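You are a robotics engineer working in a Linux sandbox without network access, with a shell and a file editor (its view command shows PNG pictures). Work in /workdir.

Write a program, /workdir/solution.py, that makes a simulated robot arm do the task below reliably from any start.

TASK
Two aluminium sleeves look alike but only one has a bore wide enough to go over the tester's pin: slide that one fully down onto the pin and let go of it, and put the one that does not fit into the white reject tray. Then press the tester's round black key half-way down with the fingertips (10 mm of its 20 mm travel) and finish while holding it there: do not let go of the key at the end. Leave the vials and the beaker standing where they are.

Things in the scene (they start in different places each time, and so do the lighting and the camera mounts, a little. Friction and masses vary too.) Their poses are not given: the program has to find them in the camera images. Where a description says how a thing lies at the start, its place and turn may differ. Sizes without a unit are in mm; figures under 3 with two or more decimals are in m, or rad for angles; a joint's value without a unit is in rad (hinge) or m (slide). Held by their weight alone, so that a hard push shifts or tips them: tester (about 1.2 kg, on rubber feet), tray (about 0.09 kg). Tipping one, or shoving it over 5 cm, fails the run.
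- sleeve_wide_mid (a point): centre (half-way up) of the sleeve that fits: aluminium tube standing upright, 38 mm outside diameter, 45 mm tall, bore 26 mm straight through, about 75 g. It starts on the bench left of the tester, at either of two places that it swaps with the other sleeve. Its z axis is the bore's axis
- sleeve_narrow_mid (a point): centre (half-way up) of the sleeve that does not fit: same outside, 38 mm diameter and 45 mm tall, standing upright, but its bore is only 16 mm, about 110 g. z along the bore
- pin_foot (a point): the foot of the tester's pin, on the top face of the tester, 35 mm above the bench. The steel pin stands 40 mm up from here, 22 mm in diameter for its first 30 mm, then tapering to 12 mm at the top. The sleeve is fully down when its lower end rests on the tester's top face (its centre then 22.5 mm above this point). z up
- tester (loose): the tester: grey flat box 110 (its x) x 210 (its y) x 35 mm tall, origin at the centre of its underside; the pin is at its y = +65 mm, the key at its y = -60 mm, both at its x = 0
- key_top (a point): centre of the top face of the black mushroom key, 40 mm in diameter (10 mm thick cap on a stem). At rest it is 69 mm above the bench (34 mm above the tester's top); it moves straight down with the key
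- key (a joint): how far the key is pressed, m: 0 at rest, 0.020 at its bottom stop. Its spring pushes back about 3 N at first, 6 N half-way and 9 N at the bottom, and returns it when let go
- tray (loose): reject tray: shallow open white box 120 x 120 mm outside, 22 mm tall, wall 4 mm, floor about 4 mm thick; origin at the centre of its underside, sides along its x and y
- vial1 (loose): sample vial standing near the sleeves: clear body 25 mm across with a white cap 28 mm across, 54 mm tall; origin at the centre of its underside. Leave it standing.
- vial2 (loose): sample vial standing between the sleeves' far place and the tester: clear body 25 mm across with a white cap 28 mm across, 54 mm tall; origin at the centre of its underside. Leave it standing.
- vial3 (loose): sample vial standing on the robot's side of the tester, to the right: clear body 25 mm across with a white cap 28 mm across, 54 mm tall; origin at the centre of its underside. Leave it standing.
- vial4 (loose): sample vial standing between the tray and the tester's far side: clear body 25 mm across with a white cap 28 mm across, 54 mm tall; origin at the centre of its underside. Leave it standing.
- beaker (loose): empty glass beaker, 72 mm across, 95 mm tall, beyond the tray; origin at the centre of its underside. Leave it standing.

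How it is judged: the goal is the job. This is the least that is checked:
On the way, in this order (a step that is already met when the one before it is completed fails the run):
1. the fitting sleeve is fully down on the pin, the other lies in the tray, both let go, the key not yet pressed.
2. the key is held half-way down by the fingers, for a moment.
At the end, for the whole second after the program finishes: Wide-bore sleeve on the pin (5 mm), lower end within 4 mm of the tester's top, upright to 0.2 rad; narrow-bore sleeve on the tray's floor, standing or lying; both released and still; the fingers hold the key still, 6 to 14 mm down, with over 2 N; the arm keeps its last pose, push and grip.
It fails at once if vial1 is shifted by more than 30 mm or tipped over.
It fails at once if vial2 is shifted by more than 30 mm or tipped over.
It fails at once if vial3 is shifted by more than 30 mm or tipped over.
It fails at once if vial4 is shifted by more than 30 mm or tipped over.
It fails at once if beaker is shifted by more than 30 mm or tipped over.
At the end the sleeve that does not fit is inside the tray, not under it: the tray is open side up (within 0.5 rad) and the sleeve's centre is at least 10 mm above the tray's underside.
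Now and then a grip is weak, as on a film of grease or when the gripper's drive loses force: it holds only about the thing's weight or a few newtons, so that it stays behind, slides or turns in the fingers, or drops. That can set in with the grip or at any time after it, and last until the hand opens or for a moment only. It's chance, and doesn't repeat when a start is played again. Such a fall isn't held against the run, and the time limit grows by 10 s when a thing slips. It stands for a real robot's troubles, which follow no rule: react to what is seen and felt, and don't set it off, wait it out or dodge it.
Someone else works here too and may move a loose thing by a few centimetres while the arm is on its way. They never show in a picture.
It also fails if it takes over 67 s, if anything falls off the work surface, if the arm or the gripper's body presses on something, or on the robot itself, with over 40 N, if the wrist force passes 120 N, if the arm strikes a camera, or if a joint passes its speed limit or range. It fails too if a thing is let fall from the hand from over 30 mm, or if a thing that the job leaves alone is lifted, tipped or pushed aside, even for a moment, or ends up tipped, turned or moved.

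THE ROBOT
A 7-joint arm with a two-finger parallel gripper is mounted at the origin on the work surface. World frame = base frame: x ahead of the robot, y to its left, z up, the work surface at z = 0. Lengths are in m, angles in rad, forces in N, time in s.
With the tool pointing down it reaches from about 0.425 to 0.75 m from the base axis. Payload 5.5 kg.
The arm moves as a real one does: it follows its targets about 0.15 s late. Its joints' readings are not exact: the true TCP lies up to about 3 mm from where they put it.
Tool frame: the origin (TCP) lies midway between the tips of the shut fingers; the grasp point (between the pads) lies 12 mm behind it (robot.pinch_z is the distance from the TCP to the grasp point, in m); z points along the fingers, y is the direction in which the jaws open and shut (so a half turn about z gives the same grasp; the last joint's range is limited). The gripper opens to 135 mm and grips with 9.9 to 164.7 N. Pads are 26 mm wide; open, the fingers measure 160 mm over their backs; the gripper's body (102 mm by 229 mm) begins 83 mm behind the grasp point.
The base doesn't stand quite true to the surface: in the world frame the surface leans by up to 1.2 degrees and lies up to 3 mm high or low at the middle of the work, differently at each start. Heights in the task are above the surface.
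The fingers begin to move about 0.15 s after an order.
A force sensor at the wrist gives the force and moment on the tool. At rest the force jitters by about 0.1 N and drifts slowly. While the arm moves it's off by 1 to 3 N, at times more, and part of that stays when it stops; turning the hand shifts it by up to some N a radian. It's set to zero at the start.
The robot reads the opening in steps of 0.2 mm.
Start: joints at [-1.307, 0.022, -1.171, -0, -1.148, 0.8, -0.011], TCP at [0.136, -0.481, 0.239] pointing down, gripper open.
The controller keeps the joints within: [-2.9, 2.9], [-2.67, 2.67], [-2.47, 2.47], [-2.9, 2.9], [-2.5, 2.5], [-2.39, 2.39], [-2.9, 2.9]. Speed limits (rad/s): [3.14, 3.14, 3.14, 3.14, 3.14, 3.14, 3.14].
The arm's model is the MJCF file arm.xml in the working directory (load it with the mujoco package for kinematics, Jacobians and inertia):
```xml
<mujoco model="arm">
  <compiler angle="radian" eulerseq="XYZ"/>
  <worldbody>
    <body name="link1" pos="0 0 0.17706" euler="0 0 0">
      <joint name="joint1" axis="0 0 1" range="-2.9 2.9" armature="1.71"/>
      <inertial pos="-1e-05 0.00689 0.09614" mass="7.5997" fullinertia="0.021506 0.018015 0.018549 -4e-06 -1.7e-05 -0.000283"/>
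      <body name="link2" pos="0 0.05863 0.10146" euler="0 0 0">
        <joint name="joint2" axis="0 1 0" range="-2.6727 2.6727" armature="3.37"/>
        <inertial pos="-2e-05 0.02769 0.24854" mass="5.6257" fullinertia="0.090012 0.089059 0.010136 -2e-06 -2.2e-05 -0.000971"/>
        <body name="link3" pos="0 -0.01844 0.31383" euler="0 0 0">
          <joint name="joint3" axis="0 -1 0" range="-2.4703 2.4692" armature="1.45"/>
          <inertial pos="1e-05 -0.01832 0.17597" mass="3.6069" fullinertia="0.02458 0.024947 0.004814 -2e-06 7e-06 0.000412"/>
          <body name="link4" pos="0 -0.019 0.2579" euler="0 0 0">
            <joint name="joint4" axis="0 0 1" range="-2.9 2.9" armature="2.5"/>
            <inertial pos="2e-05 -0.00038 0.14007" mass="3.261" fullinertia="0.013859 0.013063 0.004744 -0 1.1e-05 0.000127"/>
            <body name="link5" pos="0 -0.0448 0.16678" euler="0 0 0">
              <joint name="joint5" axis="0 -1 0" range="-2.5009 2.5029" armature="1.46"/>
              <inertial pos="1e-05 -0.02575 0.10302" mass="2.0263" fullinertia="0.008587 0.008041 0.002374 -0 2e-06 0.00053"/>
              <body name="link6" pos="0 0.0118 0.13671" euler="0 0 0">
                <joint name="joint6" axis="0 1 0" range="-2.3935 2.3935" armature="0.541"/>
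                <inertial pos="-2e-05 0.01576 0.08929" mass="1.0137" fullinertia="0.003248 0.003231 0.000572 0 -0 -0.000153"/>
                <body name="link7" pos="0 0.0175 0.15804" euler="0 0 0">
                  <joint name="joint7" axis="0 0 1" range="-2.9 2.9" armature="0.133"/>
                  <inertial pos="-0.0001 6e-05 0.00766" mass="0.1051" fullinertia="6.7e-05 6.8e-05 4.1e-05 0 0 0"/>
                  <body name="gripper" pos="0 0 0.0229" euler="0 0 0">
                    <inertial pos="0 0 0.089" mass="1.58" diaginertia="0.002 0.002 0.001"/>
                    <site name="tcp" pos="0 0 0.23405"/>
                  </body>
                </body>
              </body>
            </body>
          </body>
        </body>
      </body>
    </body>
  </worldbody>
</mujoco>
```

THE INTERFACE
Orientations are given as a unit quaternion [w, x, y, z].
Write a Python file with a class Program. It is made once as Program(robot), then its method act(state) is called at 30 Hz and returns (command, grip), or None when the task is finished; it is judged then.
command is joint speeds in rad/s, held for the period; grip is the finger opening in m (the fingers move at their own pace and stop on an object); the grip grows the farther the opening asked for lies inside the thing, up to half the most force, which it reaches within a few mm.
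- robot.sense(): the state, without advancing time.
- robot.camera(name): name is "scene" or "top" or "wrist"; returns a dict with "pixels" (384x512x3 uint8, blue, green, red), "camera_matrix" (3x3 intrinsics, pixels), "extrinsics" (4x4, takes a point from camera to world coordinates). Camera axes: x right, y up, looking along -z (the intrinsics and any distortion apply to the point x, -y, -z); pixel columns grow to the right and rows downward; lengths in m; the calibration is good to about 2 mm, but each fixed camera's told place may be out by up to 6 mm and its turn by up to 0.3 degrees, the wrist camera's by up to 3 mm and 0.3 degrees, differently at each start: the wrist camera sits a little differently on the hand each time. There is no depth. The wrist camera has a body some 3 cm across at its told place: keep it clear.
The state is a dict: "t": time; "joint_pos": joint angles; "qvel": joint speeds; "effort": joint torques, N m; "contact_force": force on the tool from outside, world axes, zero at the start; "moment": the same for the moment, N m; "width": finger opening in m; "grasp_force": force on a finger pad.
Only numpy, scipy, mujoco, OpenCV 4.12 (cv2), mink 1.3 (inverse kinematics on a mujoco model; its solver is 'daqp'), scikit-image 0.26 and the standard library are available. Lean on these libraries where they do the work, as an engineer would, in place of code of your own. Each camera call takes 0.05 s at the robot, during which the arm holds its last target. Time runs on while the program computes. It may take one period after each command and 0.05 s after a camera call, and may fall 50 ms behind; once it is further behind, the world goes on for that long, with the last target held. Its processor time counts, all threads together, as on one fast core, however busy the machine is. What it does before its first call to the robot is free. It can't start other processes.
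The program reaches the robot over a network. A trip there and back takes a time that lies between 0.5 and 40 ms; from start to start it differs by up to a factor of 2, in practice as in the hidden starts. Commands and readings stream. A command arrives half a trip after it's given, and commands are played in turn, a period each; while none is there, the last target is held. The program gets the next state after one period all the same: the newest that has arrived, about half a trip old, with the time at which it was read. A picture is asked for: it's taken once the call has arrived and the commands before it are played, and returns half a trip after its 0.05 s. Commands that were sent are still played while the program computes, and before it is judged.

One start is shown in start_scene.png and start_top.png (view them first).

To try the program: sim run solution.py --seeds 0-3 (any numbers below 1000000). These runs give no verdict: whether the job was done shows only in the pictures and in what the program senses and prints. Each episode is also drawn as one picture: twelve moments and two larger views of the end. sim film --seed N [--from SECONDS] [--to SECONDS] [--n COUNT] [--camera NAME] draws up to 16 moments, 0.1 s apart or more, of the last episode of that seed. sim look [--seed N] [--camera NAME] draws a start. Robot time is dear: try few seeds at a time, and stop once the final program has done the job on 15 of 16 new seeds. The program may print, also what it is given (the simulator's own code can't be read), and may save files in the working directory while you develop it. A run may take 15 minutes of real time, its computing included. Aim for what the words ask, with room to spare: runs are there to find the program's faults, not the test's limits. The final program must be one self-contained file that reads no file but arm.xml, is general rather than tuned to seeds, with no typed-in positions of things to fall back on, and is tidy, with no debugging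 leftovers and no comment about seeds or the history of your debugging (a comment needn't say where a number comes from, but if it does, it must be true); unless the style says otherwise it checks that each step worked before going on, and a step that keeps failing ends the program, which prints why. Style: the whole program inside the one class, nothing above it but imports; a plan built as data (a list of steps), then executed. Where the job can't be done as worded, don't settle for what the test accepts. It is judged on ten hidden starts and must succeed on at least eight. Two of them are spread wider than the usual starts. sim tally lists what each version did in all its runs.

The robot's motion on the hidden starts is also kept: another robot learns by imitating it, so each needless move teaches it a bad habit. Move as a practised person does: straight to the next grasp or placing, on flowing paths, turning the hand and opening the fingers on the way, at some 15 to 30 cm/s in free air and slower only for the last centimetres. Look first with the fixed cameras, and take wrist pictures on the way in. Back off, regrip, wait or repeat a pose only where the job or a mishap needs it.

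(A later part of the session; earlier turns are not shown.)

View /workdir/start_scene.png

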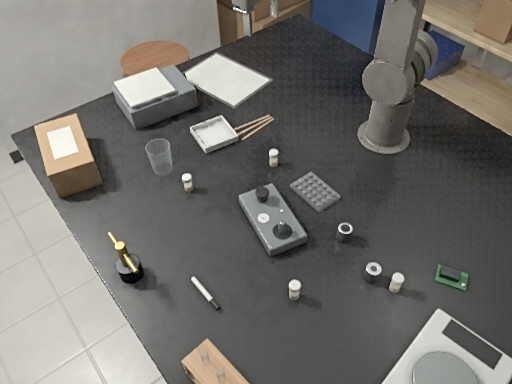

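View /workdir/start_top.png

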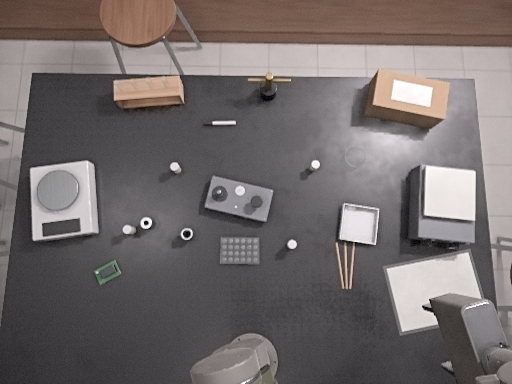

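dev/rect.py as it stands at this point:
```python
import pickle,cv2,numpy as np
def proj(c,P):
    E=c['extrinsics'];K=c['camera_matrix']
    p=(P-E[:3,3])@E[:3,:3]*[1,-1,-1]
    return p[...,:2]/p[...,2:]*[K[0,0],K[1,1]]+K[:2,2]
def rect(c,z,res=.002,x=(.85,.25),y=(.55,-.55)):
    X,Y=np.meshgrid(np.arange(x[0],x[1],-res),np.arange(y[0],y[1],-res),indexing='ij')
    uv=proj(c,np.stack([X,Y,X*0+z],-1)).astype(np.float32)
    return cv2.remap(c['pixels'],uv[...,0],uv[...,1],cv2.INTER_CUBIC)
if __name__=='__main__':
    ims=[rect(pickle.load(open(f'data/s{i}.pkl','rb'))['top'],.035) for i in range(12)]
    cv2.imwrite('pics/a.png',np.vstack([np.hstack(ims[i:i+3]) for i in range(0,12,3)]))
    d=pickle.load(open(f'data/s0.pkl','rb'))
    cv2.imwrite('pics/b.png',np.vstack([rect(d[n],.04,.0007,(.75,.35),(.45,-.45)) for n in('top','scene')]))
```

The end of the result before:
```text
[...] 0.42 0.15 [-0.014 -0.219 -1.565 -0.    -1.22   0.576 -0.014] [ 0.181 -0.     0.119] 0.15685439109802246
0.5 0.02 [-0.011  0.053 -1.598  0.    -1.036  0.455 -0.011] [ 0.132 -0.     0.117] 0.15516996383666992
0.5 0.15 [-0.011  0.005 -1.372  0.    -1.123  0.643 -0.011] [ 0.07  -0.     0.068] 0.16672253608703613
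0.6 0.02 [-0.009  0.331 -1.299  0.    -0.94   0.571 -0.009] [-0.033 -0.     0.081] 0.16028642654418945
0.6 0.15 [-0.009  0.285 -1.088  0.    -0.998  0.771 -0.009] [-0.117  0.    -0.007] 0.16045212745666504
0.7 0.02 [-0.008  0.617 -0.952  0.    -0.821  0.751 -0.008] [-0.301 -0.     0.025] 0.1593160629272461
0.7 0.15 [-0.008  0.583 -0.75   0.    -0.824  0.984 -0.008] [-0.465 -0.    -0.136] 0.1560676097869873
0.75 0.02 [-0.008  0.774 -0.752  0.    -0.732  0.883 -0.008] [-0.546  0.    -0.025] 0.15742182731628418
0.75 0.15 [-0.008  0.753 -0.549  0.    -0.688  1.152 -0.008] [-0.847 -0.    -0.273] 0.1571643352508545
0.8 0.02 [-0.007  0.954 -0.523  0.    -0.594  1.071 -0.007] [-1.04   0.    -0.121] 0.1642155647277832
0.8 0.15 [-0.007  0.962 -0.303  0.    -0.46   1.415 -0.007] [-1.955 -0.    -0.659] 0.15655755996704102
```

```bash
cd /workdir; cat > dev/exp1.py <<'E'
import numpy as np, pickle, mujoco, mink
from scipy.spatial.transform import Rotation as Ro
class Program:
    DT=1/30
    def __init__(s, robot):
        s.m=mujoco.MjModel.from_xml_path('arm.xml');s.c=mink.Configuration(s.m)
        s.ft=mink.FrameTask('tcp','site',1,1);s.pt=mink.PostureTask(s.m,[0,.01,.01,.03,.01,.01,0],gain=.02)
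        s.r=robot;s.st=robot.sense();s.c.update(s.st['joint_pos']);s.pt.set_target(s.st['joint_pos'])
        T=s.c.get_transform_frame_to_world('tcp','site').as_matrix();p=T[:3,3]
        s.u=np.array([np.hypot(*p[:2]),np.arctan2(p[1],p[0]),p[2],np.arctan2(-T[0,1],T[1,1])])
        s.g=.135;s.log=[];s.pics=[];s.run=s.main()
    def pic(s,tag):
        c=s.r.camera('wrist');s.pics.append((tag,c,s.st,s.c.q.copy(),len(s.log)))
    def go(s,x,y,z,yaw,T,pics=()):
        a=s.u.copy();b=np.array([np.hypot(x,y),np.arctan2(y,x),z,yaw]);n=int(T*30)
        for i in range(1,n+1):
            f=i/n;s.u=a+(b-a)*(f-np.sin(2*np.pi*f)/2/np.pi)
            yield
            if i in [int(p*n) for p in pics]: s.pic('mov')
    def wait(s,T):
        for i in range(int(T*30)): yield
    def main(s):
        s.g=.07
        yield from s.go(.498,.396,.13,.67,5,(.3,.5,.65,.75,.85))
        yield from s.wait(.5);s.pic('rest')
        yield from s.go(.498,.396,.07,.67,.7,(.5,));yield from s.wait(.5);s.pic('rest')
        yield from s.go(.49,.392,.02,.67,.7);yield from s.wait(.5);s.pic('rest')
        s.g=.03;yield from s.wait(1);s.pic('grip')
        yield from s.go(.49,.392,.125,.67,.8);s.pic('lift')
        yield from s.go(.55,.132,.125,.3,2,(.4,.6,.8));yield from s.wait(.5);s.pic('pin')
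        yield from s.go(.49,.392,.125,.67,1.6);yield from s.go(.49,.392,.021,.67,1);s.g=.07;yield from s.wait(.6)
        yield from s.go(.49,.392,.125,.67,.8);s.g=0
        yield from s.go(.514,.014,.125,0,2.4,(.6,.8));yield from s.wait(.5);s.pic('key')
        yield from s.go(.514,.014,.085,0,.6)
        yield from s.wait(.2);f0=s.st['contact_force'][2]
        while s.st['contact_force'][2]-f0<6.5 and s.u[2]>.04:
            s.u[2]-=.015/30;yield
        yield from s.wait(.7);s.pic('pressed')
        yield from s.go(.514,.014,.125,0,.8)
        yield from s.go(.53,-.34,.12,-.5,2.2,(.6,));yield from s.wait(.4);s.pic('tray')
        pickle.dump((s.log,s.pics),open('data/exp1.pkl','wb'))
    def act(s,st):
        s.st=st
        try: next(s.run)
        except StopIteration: return None
        r,th,z,yaw=s.u
        s.ft.set_target(mink.SE3.from_rotation_and_translation(mink.SO3.from_matrix(Ro.from_euler('z',yaw).as_matrix()@np.diag([-1.,1,-1])),np.array([r*np.cos(th),r*np.sin(th),z])))
        v=mink.solve_ik(s.c,[s.ft,s.pt],s.DT,'daqp',1e-6);s.c.integrate_inplace(v,s.DT)
        s.log.append((st,s.c.q.copy(),s.g))
        return v,s.g
E
sim run dev/exp1.py --seeds 0
cat > dev/plot.py <<'E'
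import pickle,cv2,numpy as np
log,pics=pickle.load(open('data/exp1.pkl','rb'))
ims=[cv2.putText(p[1]['pixels'].copy(),f'{i} {p[0]}',(5,370),0,.8,(0,255,255),2) for i,p in enumerate(pics)]
while len(ims)%4: ims.append(ims[0]*0)
cv2.imwrite('pics/a.png',np.vstack([np.hstack(ims[i:i+4]) for i in range(0,len(ims),4)]))
E
python dev/plot.py; python -c "import matplotlib; print(matplotlib.__version__)"
```

View /workdir/pics/a.png

```text
seed 0: ran (28.39 s)
  peaks (forces smoothed over 0.04 s; joint_speed as a share of its limit): {'wrist_N': 8.44, 'joint_speed': 0.25}
seed 0 drawn, picture: /workdir/pics/film_17_0.png
1 run
Traceback (most recent call last):
  File "<string>", line 1, in <module>
    import matplotlib; print(matplotlib.__version__)
    ^^^^^^^^^^^^^^^^^
ModuleNotFoundError: No module named 'matplotlib'
```

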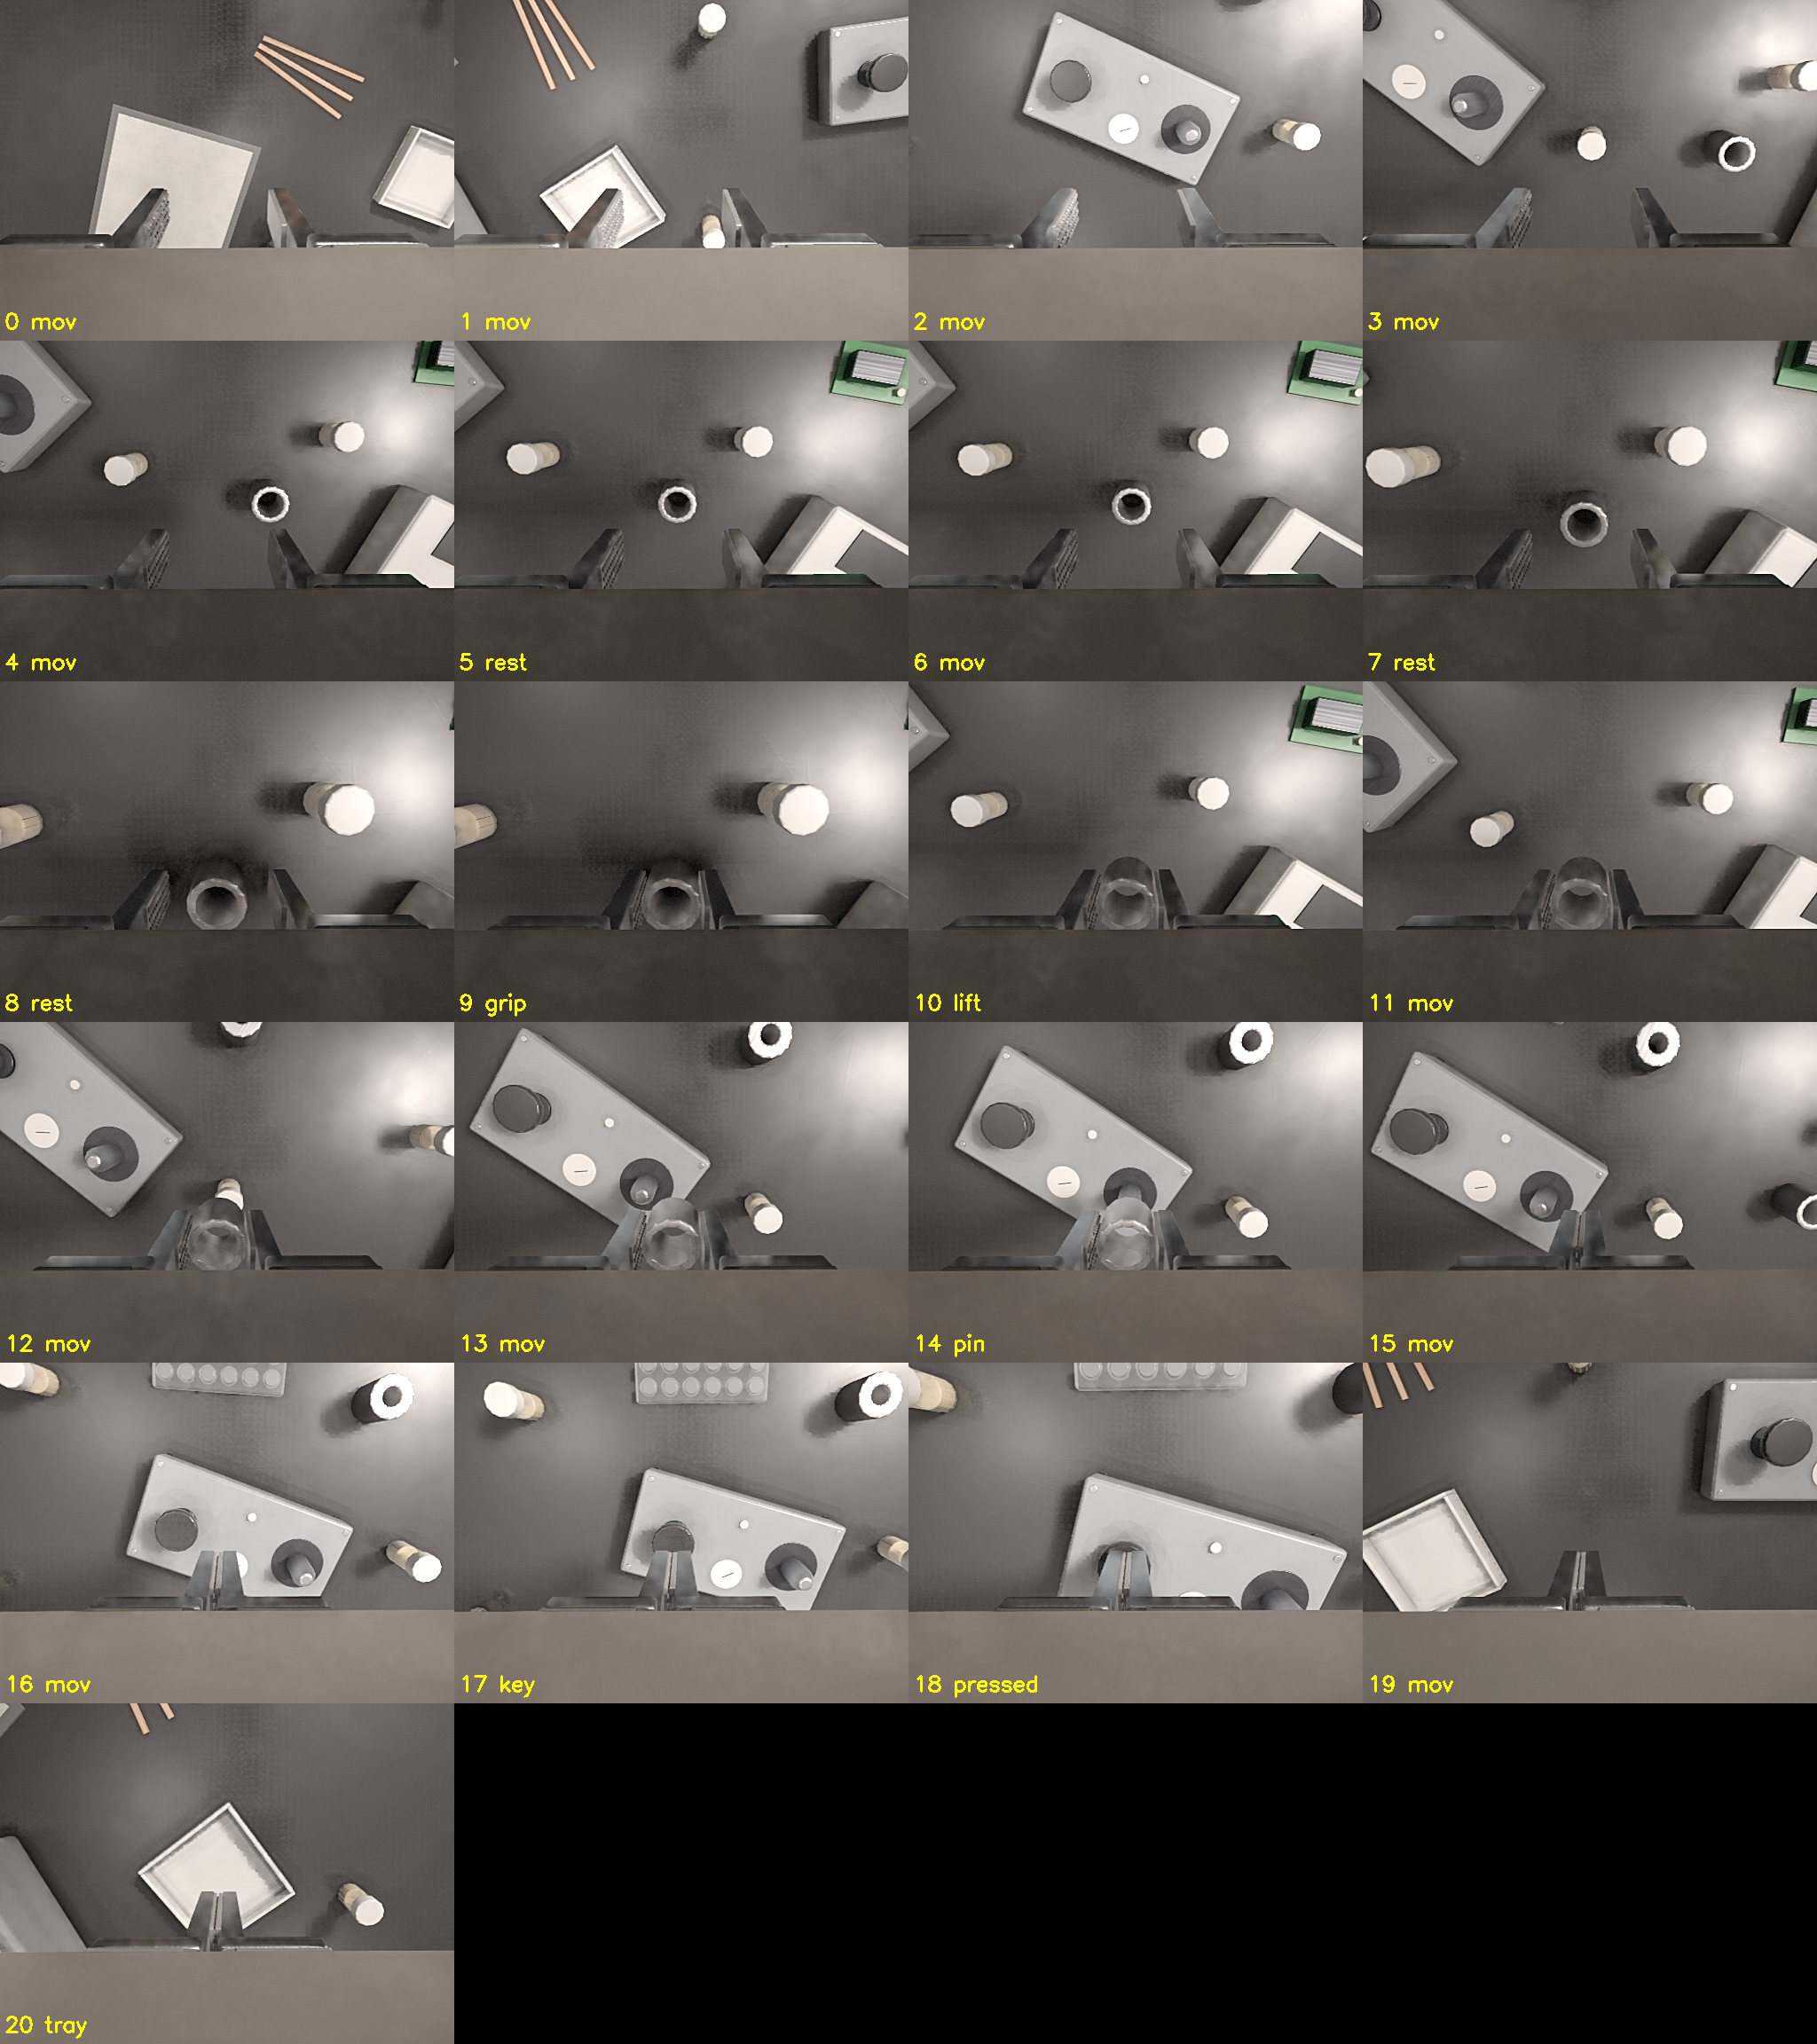

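```bash
cd /workdir; cat > dev/an.py <<'E'
import pickle,cv2,numpy as np,mujoco,sys
sys.path.insert(0,'dev')
np.set_printoptions(precision=3,suppress=True,linewidth=200)
m=mujoco.MjModel.from_xml_path('arm.xml');d=mujoco.MjData(m)
def fk(q): d.qpos[:]=q;mujoco.mj_kinematics(m,d);return d.site_xpos[0].copy()
log,pics=pickle.load(open('data/exp1.pkl','rb'))
pi={p[4] for p in pics}
for i,(st,q,g) in enumerate(log):
    if 65<i<105 or i%8==0 or 235<i<265 or 590<i<700 and i%2==0:
        print(i,'P' if i in pi else ' ','%.3f'%st['t'],fk(q)*1e3,(fk(st['joint_pos'])-fk(q))*1e3,'qv%.2f'%st['qvel'][0],st['contact_force'],'%.4f %.1f'%(st['width'],st['grasp_force']))
cv2.imwrite('pics/a.png',np.vstack([np.hstack([cv2.resize(pics[k][1]['pixels'][150:290,175:315],None,fx=4,fy=4,interpolation=cv2.INTER_CUBIC) for k in r]) for r in((5,7,8),(9,10,12),(13,14,17))]))
E
python dev/an.py
```

View /workdir/pics/a.png

```text
0   0.000 [ 135.611 -480.886  237.968] [-0.002  0.001 -0.   ] qv-0.00 [0. 0. 0.] 0.1351 0.0
8   0.267 [ 136.997 -480.693  237.815] [-1.387 -0.189  0.15 ] qv0.00 [-0.019 -0.087 -0.075] 0.1197 0.0
16   0.533 [ 144.791 -479.534  236.959] [-6.866 -0.687  1.006] qv0.05 [-0.473  0.199 -0.736] 0.0724 0.0
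24   0.800 [ 163.945 -476.145  234.854] [-14.072  -1.628   3.321] qv0.13 [-0.935  0.361 -0.365] 0.0700 0.0
32   1.067 [ 198.022 -468.181  231.093] [-23.71   -5.338   3.734] qv0.24 [-1.115  0.783 -0.031] 0.0700 0.0
40   1.333 [ 248.444 -451.647  225.454] [-34.554 -11.412   3.703] qv0.36 [-2.482  0.124 -0.342] 0.0700 0.0
48   1.650 [ 313.585 -421.053  217.924] [-38.365 -18.779   4.26 ] qv0.37 [-2.195  0.42   0.461] 0.0700 0.0
56   1.917 [ 388.052 -370.71   208.7  ] [-49.776 -35.144   6.094] qv0.61 [-1.782 -0.488  0.262] 0.0700 0.0
64   2.183 [ 462.863 -297.067  198.167] [-49.366 -51.155   6.965] qv0.71 [-4.621 -0.656 -0.579] 0.0700 0.0
66   2.250 [ 480.352 -275.01   195.389] [-48.079 -55.106   7.122] qv0.73 [-3.243 -1.149  0.932] 0.0700 0.0
67   2.283 [ 488.796 -263.471  193.984] [-47.255 -57.035   7.195] qv0.73 [-2.699  0.46   0.338] 0.0700 0.0
68   2.317 [ 497.014 -251.604  192.571] [-46.323 -58.923   7.263] qv0.74 [-4.47   0.208  1.574] 0.0700 0.0
69   2.350 [ 504.984 -239.424  191.151] [-45.275 -60.766   7.322] qv0.75 [-3.825 -1.226 -0.809] 0.0700 0.0
70   2.383 [ 512.689 -226.944  189.724] [-44.118 -62.547   7.374] qv0.75 [-4.82  -1.872 -0.961] 0.0700 0.0
71   2.417 [ 520.111 -214.18   188.292] [-42.861 -64.266   7.42 ] qv0.76 [-3.813 -0.986 -0.056] 0.0700 0.0
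72   2.450 [ 527.234 -201.147  186.857] [-41.495 -65.911   7.462] qv0.77 [-4.505 -0.378 -0.593] 0.0700 0.0
73   2.483 [ 534.04  -187.865  185.418] [-40.038 -67.477   7.494] qv0.77 [-4.919 -1.838 -0.797] 0.0700 0.0
74   2.517 [ 540.517 -174.352  183.979] [-38.488 -68.957   7.522] qv0.78 [-5.336 -1.972 -0.528] 0.0700 0.0
75 P 2.550 [ 546.652 -160.628  182.54 ] [-36.849 -70.349   7.543] qv0.78 [-4.627 -1.65  -0.199] 0.0700 0.0
76   2.642 [ 552.432 -146.714  181.102] [-24.179 -51.694   5.276] qv0.56 [-2.731  2.126 -0.759] 0.0700 0.0
77   2.675 [ 557.848 -132.632  179.666] [-25.131 -56.944   5.736] qv0.51 [-4.855 -1.366 -0.691] 0.0700 0.0
78   2.708 [ 562.892 -118.405  178.234] [-25.864 -62.229   6.254] qv0.54 [-5.97  -2.249 -1.116] 0.0700 0.0
79   2.742 [ 567.556 -104.055  176.807] [-25.932 -66.716   6.687] qv0.60 [-5.515 -1.972 -1.45 ] 0.0700 0.0
80   2.775 [571.835 -89.607 175.387] [-25.33  -70.223   6.991] qv0.65 [-4.938 -2.414 -1.545] 0.0700 0.0
81   2.808 [575.725 -75.085 173.974] [-24.193 -72.846   7.194] qv0.69 [-5.314 -3.186 -0.674] 0.0700 0.0
82   2.842 [579.225 -60.512 172.57 ] [-22.701 -74.733   7.299] qv0.73 [-5.758 -3.207  0.075] 0.0700 0.0
83   2.875 [582.335 -45.913 171.175] [-20.961 -76.063   7.351] qv0.74 [-4.944 -3.361 -0.185] 0.0700 0.0
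84   2.908 [585.055 -31.313 169.792] [-19.076 -76.957   7.358] qv0.75 [-4.746 -3.412 -0.488] 0.0700 0.0
85   2.942 [587.389 -16.736 168.421] [-17.088 -77.518   7.341] qv0.76 [-4.388 -1.803 -0.264] 0.0700 0.0
86   2.975 [589.341  -2.206 167.064] [-15.054 -77.811   7.301] qv0.76 [-5.01 -2.75 -0.06] 0.0700 0.0
87   3.008 [590.917  12.254 165.721] [-12.989 -77.893   7.247] qv0.76 [-7.51  -4.478  0.022] 0.0700 0.0
88   3.042 [592.126  26.621 164.393] [-10.914 -77.795   7.185] qv0.76 [-5.865 -2.614  1.256] 0.0700 0.0
89   3.075 [592.976  40.871 163.082] [ -8.847 -77.53    7.118] qv0.75 [-5.7   -1.407  0.782] 0.0700 0.0
90   3.108 [593.477  54.983 161.789] [ -6.813 -77.121   7.041] qv0.75 [-4.58  -1.611 -0.47 ] 0.0700 0.0
91   3.142 [593.642  68.936 160.515] [ -4.804 -76.568   6.962] qv0.74 [-6.064 -3.093 -0.006] 0.0700 0.0
92   3.175 [593.483  82.709 159.261] [ -2.845 -75.891   6.869] qv0.73 [-6.471 -3.334 -0.933] 0.0700 0.0
93   3.208 [593.014  96.284 158.027] [ -0.933 -75.088   6.777] qv0.72 [-6.497 -4.157 -0.18 ] 0.0700 0.0
94   3.242 [592.251 109.643 156.814] [  0.918 -74.17    6.678] qv0.71 [-5.476 -3.886  0.284] 0.0700 0.0
95   3.275 [591.208 122.767 155.624] [  2.7   -73.141   6.569] qv0.70 [-5.766 -3.475  0.609] 0.0700 0.0
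96   3.308 [589.903 135.641 154.458] [  4.415 -72.002   6.458] qv0.69 [-5.076 -4.768 -0.511] 0.0700 0.0
97 P 3.342 [588.352 148.25  153.315] [  6.046 -70.764   6.343] qv0.68 [-6.139 -4.772 -0.859] 0.0700 0.0
98   3.425 [586.574 160.58  152.197] [  6.782 -51.096   4.524] qv0.52 [-7.481 -0.231  0.011] 0.0700 0.0
99   3.458 [584.587 172.619 151.104] [  8.101 -53.553   4.726] qv0.45 [-6.662 -3.338  0.159] 0.0700 0.0
100   3.492 [582.408 184.355 150.038] [  9.501 -56.041   4.986] qv0.47 [-6.653 -4.185 -0.854] 0.0700 0.0
101   3.525 [580.057 195.779 148.998] [ 10.908 -57.752   5.18 ] qv0.50 [-5.888 -5.205 -0.946] 0.0700 0.0
102   3.558 [577.552 206.88  147.986] [ 12.277 -58.526   5.29 ] qv0.52 [-5.806 -6.865 -0.766] 0.0700 0.0
103   3.592 [574.912 217.652 147.001] [ 13.549 -58.5     5.319] qv0.54 [-6.897 -4.467 -0.265] 0.0700 0.0
104   3.625 [572.155 228.088 146.045] [ 14.681 -57.859   5.279] qv0.55 [-7.287 -5.412 -1.647] 0.0700 0.0
112 P 3.892 [548.004 299.046 139.45 ] [ 19.351 -44.365   4.197] qv0.47 [-6.504 -4.907 -1.062] 0.0700 0.0
120   4.217 [525.453 347.955 134.767] [ 17.604 -28.408   3.05 ] qv0.32 [-6.634 -6.841  0.465] 0.0700 0.0
128   4.533 [509.33  377.337 131.875] [  8.561 -12.05    1.685] qv0.16 [-7.382 -4.764 -0.585] 0.0700 0.0
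136   4.800 [500.814 391.494 130.455] [ 5.783 -7.982  1.433] qv0.11 [-7.449 -6.705 -0.644] 0.0700 0.0
144   5.067 [498.16  395.739 130.026] [ 1.953 -2.087  0.854] qv0.04 [-6.898 -7.063 -0.565] 0.0700 0.0
152   5.333 [497.997 395.998 130.   ] [0.494 0.108 0.636] qv0.00 [-7.129 -7.054 -0.181] 0.0700 0.0
160   5.600 [497.997 395.998 130.   ] [0.394 0.28  0.629] qv-0.00 [-7.165 -7.238 -0.192] 0.0700 0.0
168   5.925 [497.996 395.997 127.461] [0.37  0.331 3.168] qv0.00 [-6.958 -7.034 -0.062] 0.0700 0.0
176   6.242 [497.978 395.983  91.575] [ 0.576  0.504 23.827] qv-0.00 [-7.442 -6.876 -1.17 ] 0.0700 0.0
184   6.508 [497.998 395.998  70.043] [ 0.174  0.19  11.248] qv0.00 [-8.215 -7.279 -1.284] 0.0700 0.0
192   6.775 [497.998 395.998  70.001] [0.335 0.314 1.138] qv-0.00 [-7.092 -6.641 -0.365] 0.0700 0.0
200   7.042 [497.998 395.998  70.001] [0.582 0.51  0.811] qv0.00 [-7.197 -6.457 -0.209] 0.0700 0.0
208   7.367 [495.805 394.905  56.37 ] [ 2.58   1.447 12.562] qv0.00 [-6.822 -6.545  0.605] 0.0700 0.0
216   7.633 [490.629 392.315  23.973] [ 3.261  1.809 19.806] qv0.01 [-7.23  -6.623 -0.706] 0.0700 0.0
224   7.900 [489.999 391.999  20.001] [0.487 0.44  2.455] qv0.00 [-6.944 -6.523 -0.444] 0.0700 0.0
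232   8.167 [489.999 391.999  20.001] [0.547 0.513 0.823] qv0.00 [-6.88  -6.789 -0.084] 0.0700 0.0
236   8.300 [489.999 391.999  20.001] [0.572 0.53  0.737] qv-0.00 [-6.726 -6.826 -0.071] 0.0700 0.0
237 P 8.333 [489.999 391.999  20.001] [0.576 0.533 0.724] qv0.00 [-6.801 -7.074  0.035] 0.0700 0.0
238   8.417 [489.999 391.999  20.001] [0.586 0.543 0.691] qv0.00 [-6.86  -6.825  0.045] 0.0700 0.0
239   8.450 [489.999 391.999  20.001] [0.59  0.545 0.68 ] qv-0.00 [-6.864 -6.763  0.133] 0.0700 0.0
240   8.483 [489.999 391.999  20.001] [0.59  0.548 0.672] qv-0.00 [-6.844 -6.88   0.117] 0.0700 0.0
241   8.517 [489.999 391.999  20.001] [0.597 0.549 0.662] qv0.00 [-6.951 -6.865 -0.102] 0.0700 0.0
242   8.550 [489.999 391.999  20.001] [0.599 0.553 0.655] qv0.00 [-6.951 -6.835 -0.041] 0.0693 0.0
243   8.583 [489.999 391.999  20.001] [0.606 0.553 0.649] qv-0.00 [-6.852 -6.713 -0.02 ] 0.0657 0.0
244   8.617 [489.999 391.999  20.001] [0.605 0.558 0.636] qv0.00 [-6.949 -7.052  0.03 ] 0.0604 0.0
245   8.650 [489.999 391.999  20.001] [0.609 0.564 0.628] qv-0.00 [-6.826 -7.001 -0.054] 0.0544 0.0
246   8.683 [489.999 391.999  20.001] [0.618 0.567 0.626] qv0.00 [-6.927 -6.869 -0.023] 0.0480 0.0
247   8.717 [489.999 391.999  20.001] [0.62  0.569 0.619] qv0.00 [-6.842 -6.912  0.101] 0.0415 0.0
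248   8.750 [489.999 391.999  20.001] [0.636 0.587 0.63 ] qv-0.00 [-6.754 -6.766  0.742] 0.0373 82.6
249   8.783 [489.999 391.999  20.001] [0.635 0.58  0.627] qv0.00 [-6.831 -6.911  1.085] 0.0371 82.3
250   8.817 [489.999 391.999  20.001] [0.634 0.578 0.622] qv0.00 [-7.089 -6.895  1.081] 0.0371 82.3
251   8.850 [489.999 391.999  20.001] [0.632 0.579 0.622] qv0.00 [-6.892 -6.945  1.133] 0.0371 82.3
252   8.883 [489.999 391.999  20.001] [0.634 0.576 0.623] qv-0.00 [-6.96  -6.987  1.15 ] 0.0371 82.3
253   8.917 [489.999 391.999  20.001] [0.635 0.576 0.622] qv-0.00 [-6.991 -7.013  1.187] 0.0371 82.3
254   8.950 [489.999 391.999  20.001] [0.636 0.578 0.622] qv-0.00 [-7.041 -6.896  1.248] 0.0371 82.3
255   8.983 [489.999 391.999  20.001] [0.635 0.582 0.625] qv0.00 [-7.015 -7.033  1.324] 0.0371 82.3
256   9.017 [489.999 391.999  20.001] [0.639 0.578 0.627] qv0.00 [-6.899 -6.941  1.31 ] 0.0371 82.3
257   9.050 [489.999 391.999  20.001] [0.632 0.583 0.624] qv-0.00 [-6.945 -7.058  1.162] 0.0371 82.3
258   9.083 [489.999 391.999  20.001] [0.633 0.579 0.623] qv-0.00 [-7.044 -6.958  1.237] 0.0371 82.3
259   9.117 [489.999 391.999  20.001] [0.637 0.582 0.626] qv0.00 [-6.941 -7.058  1.102] 0.0371 82.3
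260   9.150 [489.999 391.999  20.001] [0.637 0.58  0.625] qv-0.00 [-6.946 -7.035  1.221] 0.0371 82.3
261   9.183 [489.999 391.999  20.001] [0.636 0.581 0.626] qv-0.00 [-7.032 -7.     1.256] 0.0371 82.3
262   9.217 [489.999 391.999  20.001] [0.633 0.579 0.623] qv0.00 [-6.965 -7.097  1.303] 0.0371 82.3
263   9.250 [489.999 391.999  20.001] [0.638 0.578 0.627] qv-0.00 [-6.99  -6.957  1.263] 0.0371 82.3
264   9.283 [489.999 391.999  20.001] [0.635 0.578 0.624] qv-0.00 [-6.923 -6.972  1.291] 0.0371 82.3
272   9.600 [489.987 391.99   29.539] [ 0.649  0.588 -8.916] qv0.00 [-6.927 -7.011  1.298] 0.0371 82.3
280   9.867 [489.943 391.955  89.605] [ -1.09   -0.772 -48.895] qv0.00 [-7.822 -7.286 -3.154] 0.0371 82.3
288   10.133 [489.996 391.997 124.605] [  0.937   0.816 -22.227] qv-0.00 [-6.04  -6.272 -1.179] 0.0371 82.3
296   10.458 [490.794 390.36  125.   ] [-0.554  1.908 -1.169] qv0.00 [-6.915 -6.627 -1.153] 0.0371 82.3
304   10.725 [498.927 372.859 125.   ] [-6.829 16.553  2.083] qv-0.09 [-7.179 -6.364 -0.804] 0.0371 82.3
312   10.992 [516.776 328.087 124.998] [-13.4    31.83    2.423] qv-0.27 [-7.351 -6.076 -1.669] 0.0371 82.3
320   11.308 [535.815 262.255 124.997] [-10.956  41.747   1.215] qv-0.35 [-7.271 -5.798 -0.884] 0.0371 82.3
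328   11.633 [546.817 196.301 124.998] [-3.938 29.609  1.215] qv-0.30 [-6.767 -8.848  0.235] 0.0371 82.3
336   11.900 [549.827 151.29  125.   ] [-1.177 27.323  0.989] qv-0.30 [-6.183 -6.016 -1.233] 0.0371 82.3
344   12.217 [550.012 133.652 125.001] [0.465 8.674 0.73 ] qv-0.11 [-7.086 -5.19  -0.839] 0.0371 82.3
352   12.483 [550.    132.    125.001] [0.477 0.791 0.617] qv-0.02 [-6.895 -4.625 -0.929] 0.0371 82.3
360   12.750 [550.    132.    125.001] [ 0.439 -0.02   0.569] qv-0.00 [-6.884 -4.518 -1.02 ] 0.0371 82.3
368   13.075 [550.003 132.408 125.001] [ 0.39  -0.548  0.54 ] qv-0.00 [-6.579 -4.526 -1.209] 0.0371 82.3
376   13.342 [549.847 150.341 124.999] [  0.27  -17.328   0.542] qv0.07 [-6.732 -5.622 -0.886] 0.0371 82.3
384   13.608 [545.229 209.518 124.993] [  5.179 -43.377   1.133] qv0.34 [-7.081 -5.739 -1.655] 0.0371 82.3
392   13.875 [527.471 294.62  124.991] [ 14.559 -57.59    1.016] qv0.52 [-7.562 -5.496 -1.517] 0.0371 82.3
400   14.142 [503.16  363.106 124.996] [ 17.643 -43.477   1.047] qv0.47 [-6.931 -4.589 -1.448] 0.0371 82.3
408   14.408 [490.894 390.149 124.999] [  8.175 -15.589   1.028] qv0.22 [-6.502 -6.252 -1.159] 0.0371 82.3
416   14.675 [489.998 391.998 124.329] [ 1.218 -1.203  1.372] qv0.02 [-6.917 -6.397 -1.495] 0.0371 82.3
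424   14.942 [489.979 391.983  99.172] [ 0.584 -0.253 24.34 ] qv0.00 [-7.757 -7.553  0.817] 0.0371 82.3
432   15.208 [489.975 391.98   46.839] [ 0.776  0.169 36.064] qv0.00 [-7.289 -7.207 -0.46 ] 0.0371 82.3
440   15.475 [489.998 391.999  21.673] [ 0.346 -0.078 14.091] qv0.00 [-7.215 -7.056 -1.969] 0.0371 82.3
448   15.742 [489.999 391.999  21.001] [0.613 0.159 1.401] qv0.00 [-6.161 -6.594 -1.131] 0.0371 82.3
456   16.008 [489.999 391.999  21.001] [0.856 0.349 0.923] qv-0.00 [-6.782 -6.407 -0.154] 0.0686 0.0
464   16.275 [489.998 391.998  22.297] [ 0.888  0.369 -0.578] qv-0.00 [-6.785 -6.486 -0.16 ] 0.0700 0.0
472   16.542 [489.946 391.957  64.384] [  1.248   0.659 -39.199] qv-0.00 [-6.164 -5.688 -2.957] 0.0700 0.0
480   16.808 [489.985 391.988 119.319] [  1.214   0.623 -36.778] qv-0.00 [-6.499 -6.504  1.17 ] 0.0700 0.0
488   17.075 [490.076 391.814 125.   ] [ 0.831  0.572 -4.636] qv-0.00 [-6.566 -6.833  1.338] 0.0700 0.0
496   17.342 [493.628 383.293 125.   ] [-3.387  8.573 -0.029] qv0.00 [-6.933 -7.125 -0.7  ] 0.0415 0.0
504   17.608 [505.766 350.895 124.998] [-9.487 24.913  3.623] qv-0.19 [-6.991 -4.974 -0.6  ] 0.0009 0.0
512   17.875 [523.201 289.114 124.995] [-11.406  42.632   1.407] qv-0.36 [-6.563 -4.928 -0.978] 0.0005 0.0
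520   18.142 [535.361 207.036 124.992] [-6.845 54.871  1.393] qv-0.49 [-8.706 -5.502 -0.22 ] 0.0005 0.0
528   18.408 [535.152 124.719 124.994] [ 1.553 53.474  1.442] qv-0.53 [-7.305 -4.808  0.772] 0.0005 0.0
536   18.725 [526.23   61.62  124.998] [ 6.346 38.259  1.456] qv-0.41 [-6.75  -3.7   -0.312] 0.0005 0.0
544   19.050 [517.641  26.292 125.001] [ 3.729 13.824  1.383] qv-0.18 [-6.808 -5.217 -0.2  ] 0.0005 0.0
552   19.317 [514.229  14.734 125.002] [2.203 6.09  0.756] qv-0.10 [-7.079 -3.796 -0.5  ] 0.0005 0.0
560   19.583 [514.001  14.    125.001] [0.567 0.259 0.596] qv-0.01 [-5.909 -2.716 -0.069] 0.0005 0.0
568   19.850 [514.001  14.    125.001] [ 0.304 -0.161  0.507] qv-0.00 [-6.248 -2.677  0.076] 0.0005 0.0
576   20.167 [514.     14.    122.383] [ 0.153 -0.237  3.047] qv-0.00 [-6.145 -2.624  0.29 ] 0.0005 0.0
584   20.433 [513.99   14.     92.824] [-0.825  0.202 21.775] qv0.00 [-6.323 -2.784  0.44 ] 0.0005 0.0
592   20.700 [514.002  14.     85.002] [0.786 0.474 6.107] qv-0.00 [-6.121 -2.948 -1.436] 0.0005 0.0
594   20.767 [514.002  14.     85.002] [0.63  0.469 3.551] qv-0.00 [-6.943 -2.832 -0.502] 0.0005 0.0
596   20.833 [514.002  14.     85.002] [0.62  0.472 2.279] qv-0.00 [-6.684 -3.13   0.24 ] 0.0005 0.0
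598   20.900 [514.002  14.     84.002] [0.646 0.471 2.624] qv0.00 [-6.66  -3.09  -0.291] 0.0005 0.0
600   20.967 [514.002  14.     83.002] [0.66  0.473 3.118] qv-0.00 [-6.521 -3.171 -0.181] 0.0005 0.0
602   21.033 [514.002  14.     82.002] [0.658 0.471 3.35 ] qv0.00 [-6.663 -2.886 -0.053] 0.0005 0.0
604   21.100 [514.002  14.     81.002] [0.623 0.473 3.375] qv-0.00 [-6.42  -2.96   0.157] 0.0005 0.0
606   21.167 [514.002  14.     80.002] [0.578 0.466 3.322] qv0.00 [-6.414 -2.997  0.187] 0.0005 0.0
608   21.233 [514.002  14.     79.002] [0.544 0.473 3.268] qv-0.00 [-6.158 -3.073  0.212] 0.0005 0.0
610   21.300 [514.002  14.     78.002] [0.525 0.469 3.229] qv0.00 [-6.806 -2.387 -0.123] 0.0005 0.0
612   21.367 [514.002  14.     77.002] [0.516 0.471 3.206] qv0.00 [-6.719 -2.774  0.38 ] 0.0005 0.0
614   21.433 [514.002  14.     76.002] [0.515 0.471 3.192] qv0.00 [-6.468 -2.608 -0.021] 0.0005 0.0
616   21.500 [514.002  14.     75.002] [0.51  0.468 3.179] qv-0.00 [-6.525 -2.621 -0.344] 0.0005 0.0
618   21.567 [514.002  14.     74.002] [0.517 0.468 3.181] qv0.00 [-6.263 -2.494 -0.579] 0.0005 0.0
620   21.633 [514.002  14.     73.002] [0.513 0.468 3.176] qv0.00 [-6.321 -2.902 -0.587] 0.0005 0.0
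622   21.700 [514.002  14.     72.002] [0.515 0.472 3.175] qv0.00 [-6.606 -3.008 -0.418] 0.0005 0.0
624   21.767 [514.002  14.     71.002] [0.519 0.471 3.178] qv-0.00 [-6.115 -2.313 -0.042] 0.0005 0.0
626   21.833 [514.002  14.     70.002] [0.52  0.468 3.174] qv-0.00 [-6.015 -2.539  0.052] 0.0005 0.0
628   21.900 [514.002  14.     69.002] [0.52  0.469 3.175] qv-0.00 [-6.434 -2.912  0.12 ] 0.0005 0.0
630   21.967 [514.002  14.     68.002] [0.522 0.479 3.183] qv0.00 [-7.039 -2.227  2.382] 0.0005 1.3
632   22.033 [514.002  14.     67.002] [0.539 0.474 3.35 ] qv-0.00 [-7.225 -2.223  3.193] 0.0005 1.5
634   22.100 [514.002  14.     66.002] [0.539 0.48  3.391] qv0.00 [-7.291 -2.368  3.498] 0.0005 1.6
636   22.167 [514.002  14.     65.002] [0.536 0.487 3.375] qv0.00 [-7.364 -1.963  3.323] 0.0005 1.8
638   22.233 [514.002  14.     64.002] [0.539 0.487 3.352] qv-0.00 [-7.69  -1.752  3.904] 0.0005 1.9
640   22.300 [514.002  14.     63.002] [0.537 0.49  3.329] qv-0.00 [-7.33  -1.235  3.967] 0.0005 2.1
642   22.367 [514.002  14.     62.002] [0.537 0.494 3.312] qv0.00 [-7.475 -0.673  4.427] 0.0005 2.2
644   22.433 [514.002  14.     61.002] [0.538 0.5   3.299] qv0.00 [-7.349 -0.636  4.729] 0.0005 2.4
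646   22.500 [514.002  14.     60.002] [0.536 0.5   3.29 ] qv0.00 [-7.57  -0.783  5.044] 0.0005 2.5
648   22.567 [514.002  14.     59.002] [0.534 0.503 3.285] qv0.00 [-7.545 -0.795  5.397] 0.0005 2.7
650   22.633 [514.002  14.     58.002] [0.532 0.508 3.299] qv0.00 [-7.917 -0.737  5.397] 0.0005 2.8
652   22.700 [514.002  14.     57.002] [0.534 0.514 3.322] qv-0.00 [-7.694 -0.244  5.664] 0.0005 3.0
654   22.767 [514.002  14.     56.002] [0.534 0.513 3.346] qv-0.00 [-7.815 -0.11   6.215] 0.0005 3.1
656   22.833 [514.002  14.     55.502] [0.53  0.518 2.87 ] qv0.00 [-7.566  0.675  6.393] 0.0005 3.3
658   22.900 [514.002  14.     55.502] [0.531 0.524 1.918] qv0.00 [-7.884  0.865  6.695] 0.0005 3.4
660   22.967 [514.002  14.     55.502] [0.528 0.524 1.256] qv-0.00 [-8.162  0.375  6.702] 0.0005 3.5
662   23.033 [514.002  14.     55.502] [0.531 0.524 0.948] qv-0.00 [-8.099  0.433  7.116] 0.0005 3.5
664   23.100 [514.002  14.     55.502] [0.529 0.527 0.821] qv-0.00 [-8.041  0.492  7.182] 0.0005 3.5
666   23.167 [514.002  14.     55.502] [0.532 0.523 0.771] qv-0.00 [-8.04   0.423  7.111] 0.0005 3.5
668   23.233 [514.002  14.     55.502] [0.534 0.526 0.735] qv-0.00 [-8.167  0.391  7.292] 0.0005 3.6
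670   23.300 [514.002  14.     55.502] [0.538 0.529 0.71 ] qv0.00 [-8.197  0.506  7.207] 0.0005 3.6
672   23.367 [514.002  14.     55.502] [0.536 0.52  0.682] qv-0.00 [-8.211  0.516  7.341] 0.0005 3.6
674   23.433 [514.002  14.     55.502] [0.541 0.521 0.669] qv0.00 [-8.331  0.509  7.233] 0.0005 3.6
676   23.500 [514.002  14.     55.502] [0.547 0.523 0.646] qv-0.00 [-8.34   0.513  7.181] 0.0005 3.6
678   23.617 [514.002  14.     55.763] [0.55  0.522 0.355] qv0.00 [-8.585  0.433  7.131] 0.0005 3.6
680   23.683 [514.     14.     57.506] [ 0.554  0.526 -1.393] qv0.00 [-8.599  0.441  7.382] 0.0005 3.6
682   23.750 [513.995  14.     61.815] [ 0.557  0.526 -5.702] qv0.00 [-8.768  0.466  7.144] 0.0005 3.6
684   23.817 [513.984  14.     69.088] [  0.571   0.528 -12.976] qv-0.00 [-8.656  0.371  7.118] 0.0005 3.6
686   23.883 [513.973  14.     78.928] [  0.723   0.528 -22.596] qv0.00 [-12.035   0.135   5.725] 0.0005 3.5
688   23.950 [513.966  13.999  90.25 ] [  1.081   0.489 -30.927] qv-0.00 [-10.116  -2.361   4.279] 0.0005 3.0
690   24.017 [513.968  13.999 101.572] [  1.002   0.471 -35.938] qv0.00 [-7.989 -3.114  1.145] 0.0005 1.9
692   24.083 [513.977  14.    111.412] [  1.015   0.484 -35.168] qv-0.00 [-6.774 -2.378 -1.43 ] 0.0005 0.0
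694   24.150 [513.989  14.    118.686] [  1.092   0.475 -30.001] qv-0.00 [-6.798 -2.591  0.421] 0.0005 0.0
696   24.217 [513.997  14.    122.996] [  1.286   0.477 -22.35 ] qv-0.00 [-5.867 -2.72   1.234] 0.0005 0.0
698   24.283 [514.001  14.    124.74 ] [  1.452   0.48  -14.239] qv-0.00 [-5.827 -2.846  1.248] 0.0005 0.0
704   24.483 [514.181  13.558 124.994] [ 0.859  0.917 -1.395] qv0.00 [-7.031 -3.068  0.038] 0.0005 0.0
712   24.750 [518.461   2.637 124.815] [-2.89   9.077  1.516] qv-0.06 [-7.461 -2.335 -0.624] 0.0005 0.0
720   25.017 [530.719 -34.018 124.231] [-9.337 26.093  3.184] qv-0.23 [-6.784 -2.9   -0.475] 0.0005 0.0
728   25.283 [ 545.503 -100.831  123.23 ] [-9.439 45.933  2.12 ] qv-0.42 [-6.047 -2.354  0.338] 0.0005 0.0
736   25.550 [ 551.741 -186.276  122.034] [-2.861 57.183  2.291] qv-0.53 [-4.794 -2.228 -0.985] 0.0005 0.0
744   25.875 [ 545.696 -266.018  120.968] [ 4.409 45.113  2.024] qv-0.37 [-5.395 -0.92  -0.182] 0.0005 0.0
752   26.142 [ 535.643 -318.217  120.284] [ 6.445 31.873  1.891] qv-0.34 [-3.955 -2.327 -1.576] 0.0005 0.0
760   26.408 [ 530.509 -338.154  120.024] [ 2.891 10.906  1.171] qv-0.14 [-4.627 -2.083 -0.156] 0.0005 0.0
768   26.675 [ 529.997 -339.998  120.   ] [0.417 0.615 0.701] qv-0.02 [-4.897 -0.892 -0.442] 0.0005 0.0
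776   26.942 [ 529.997 -339.998  120.   ] [ 0.311 -0.309  0.671] qv-0.00 [-4.72  -0.916 -0.413] 0.0005 0.0
```

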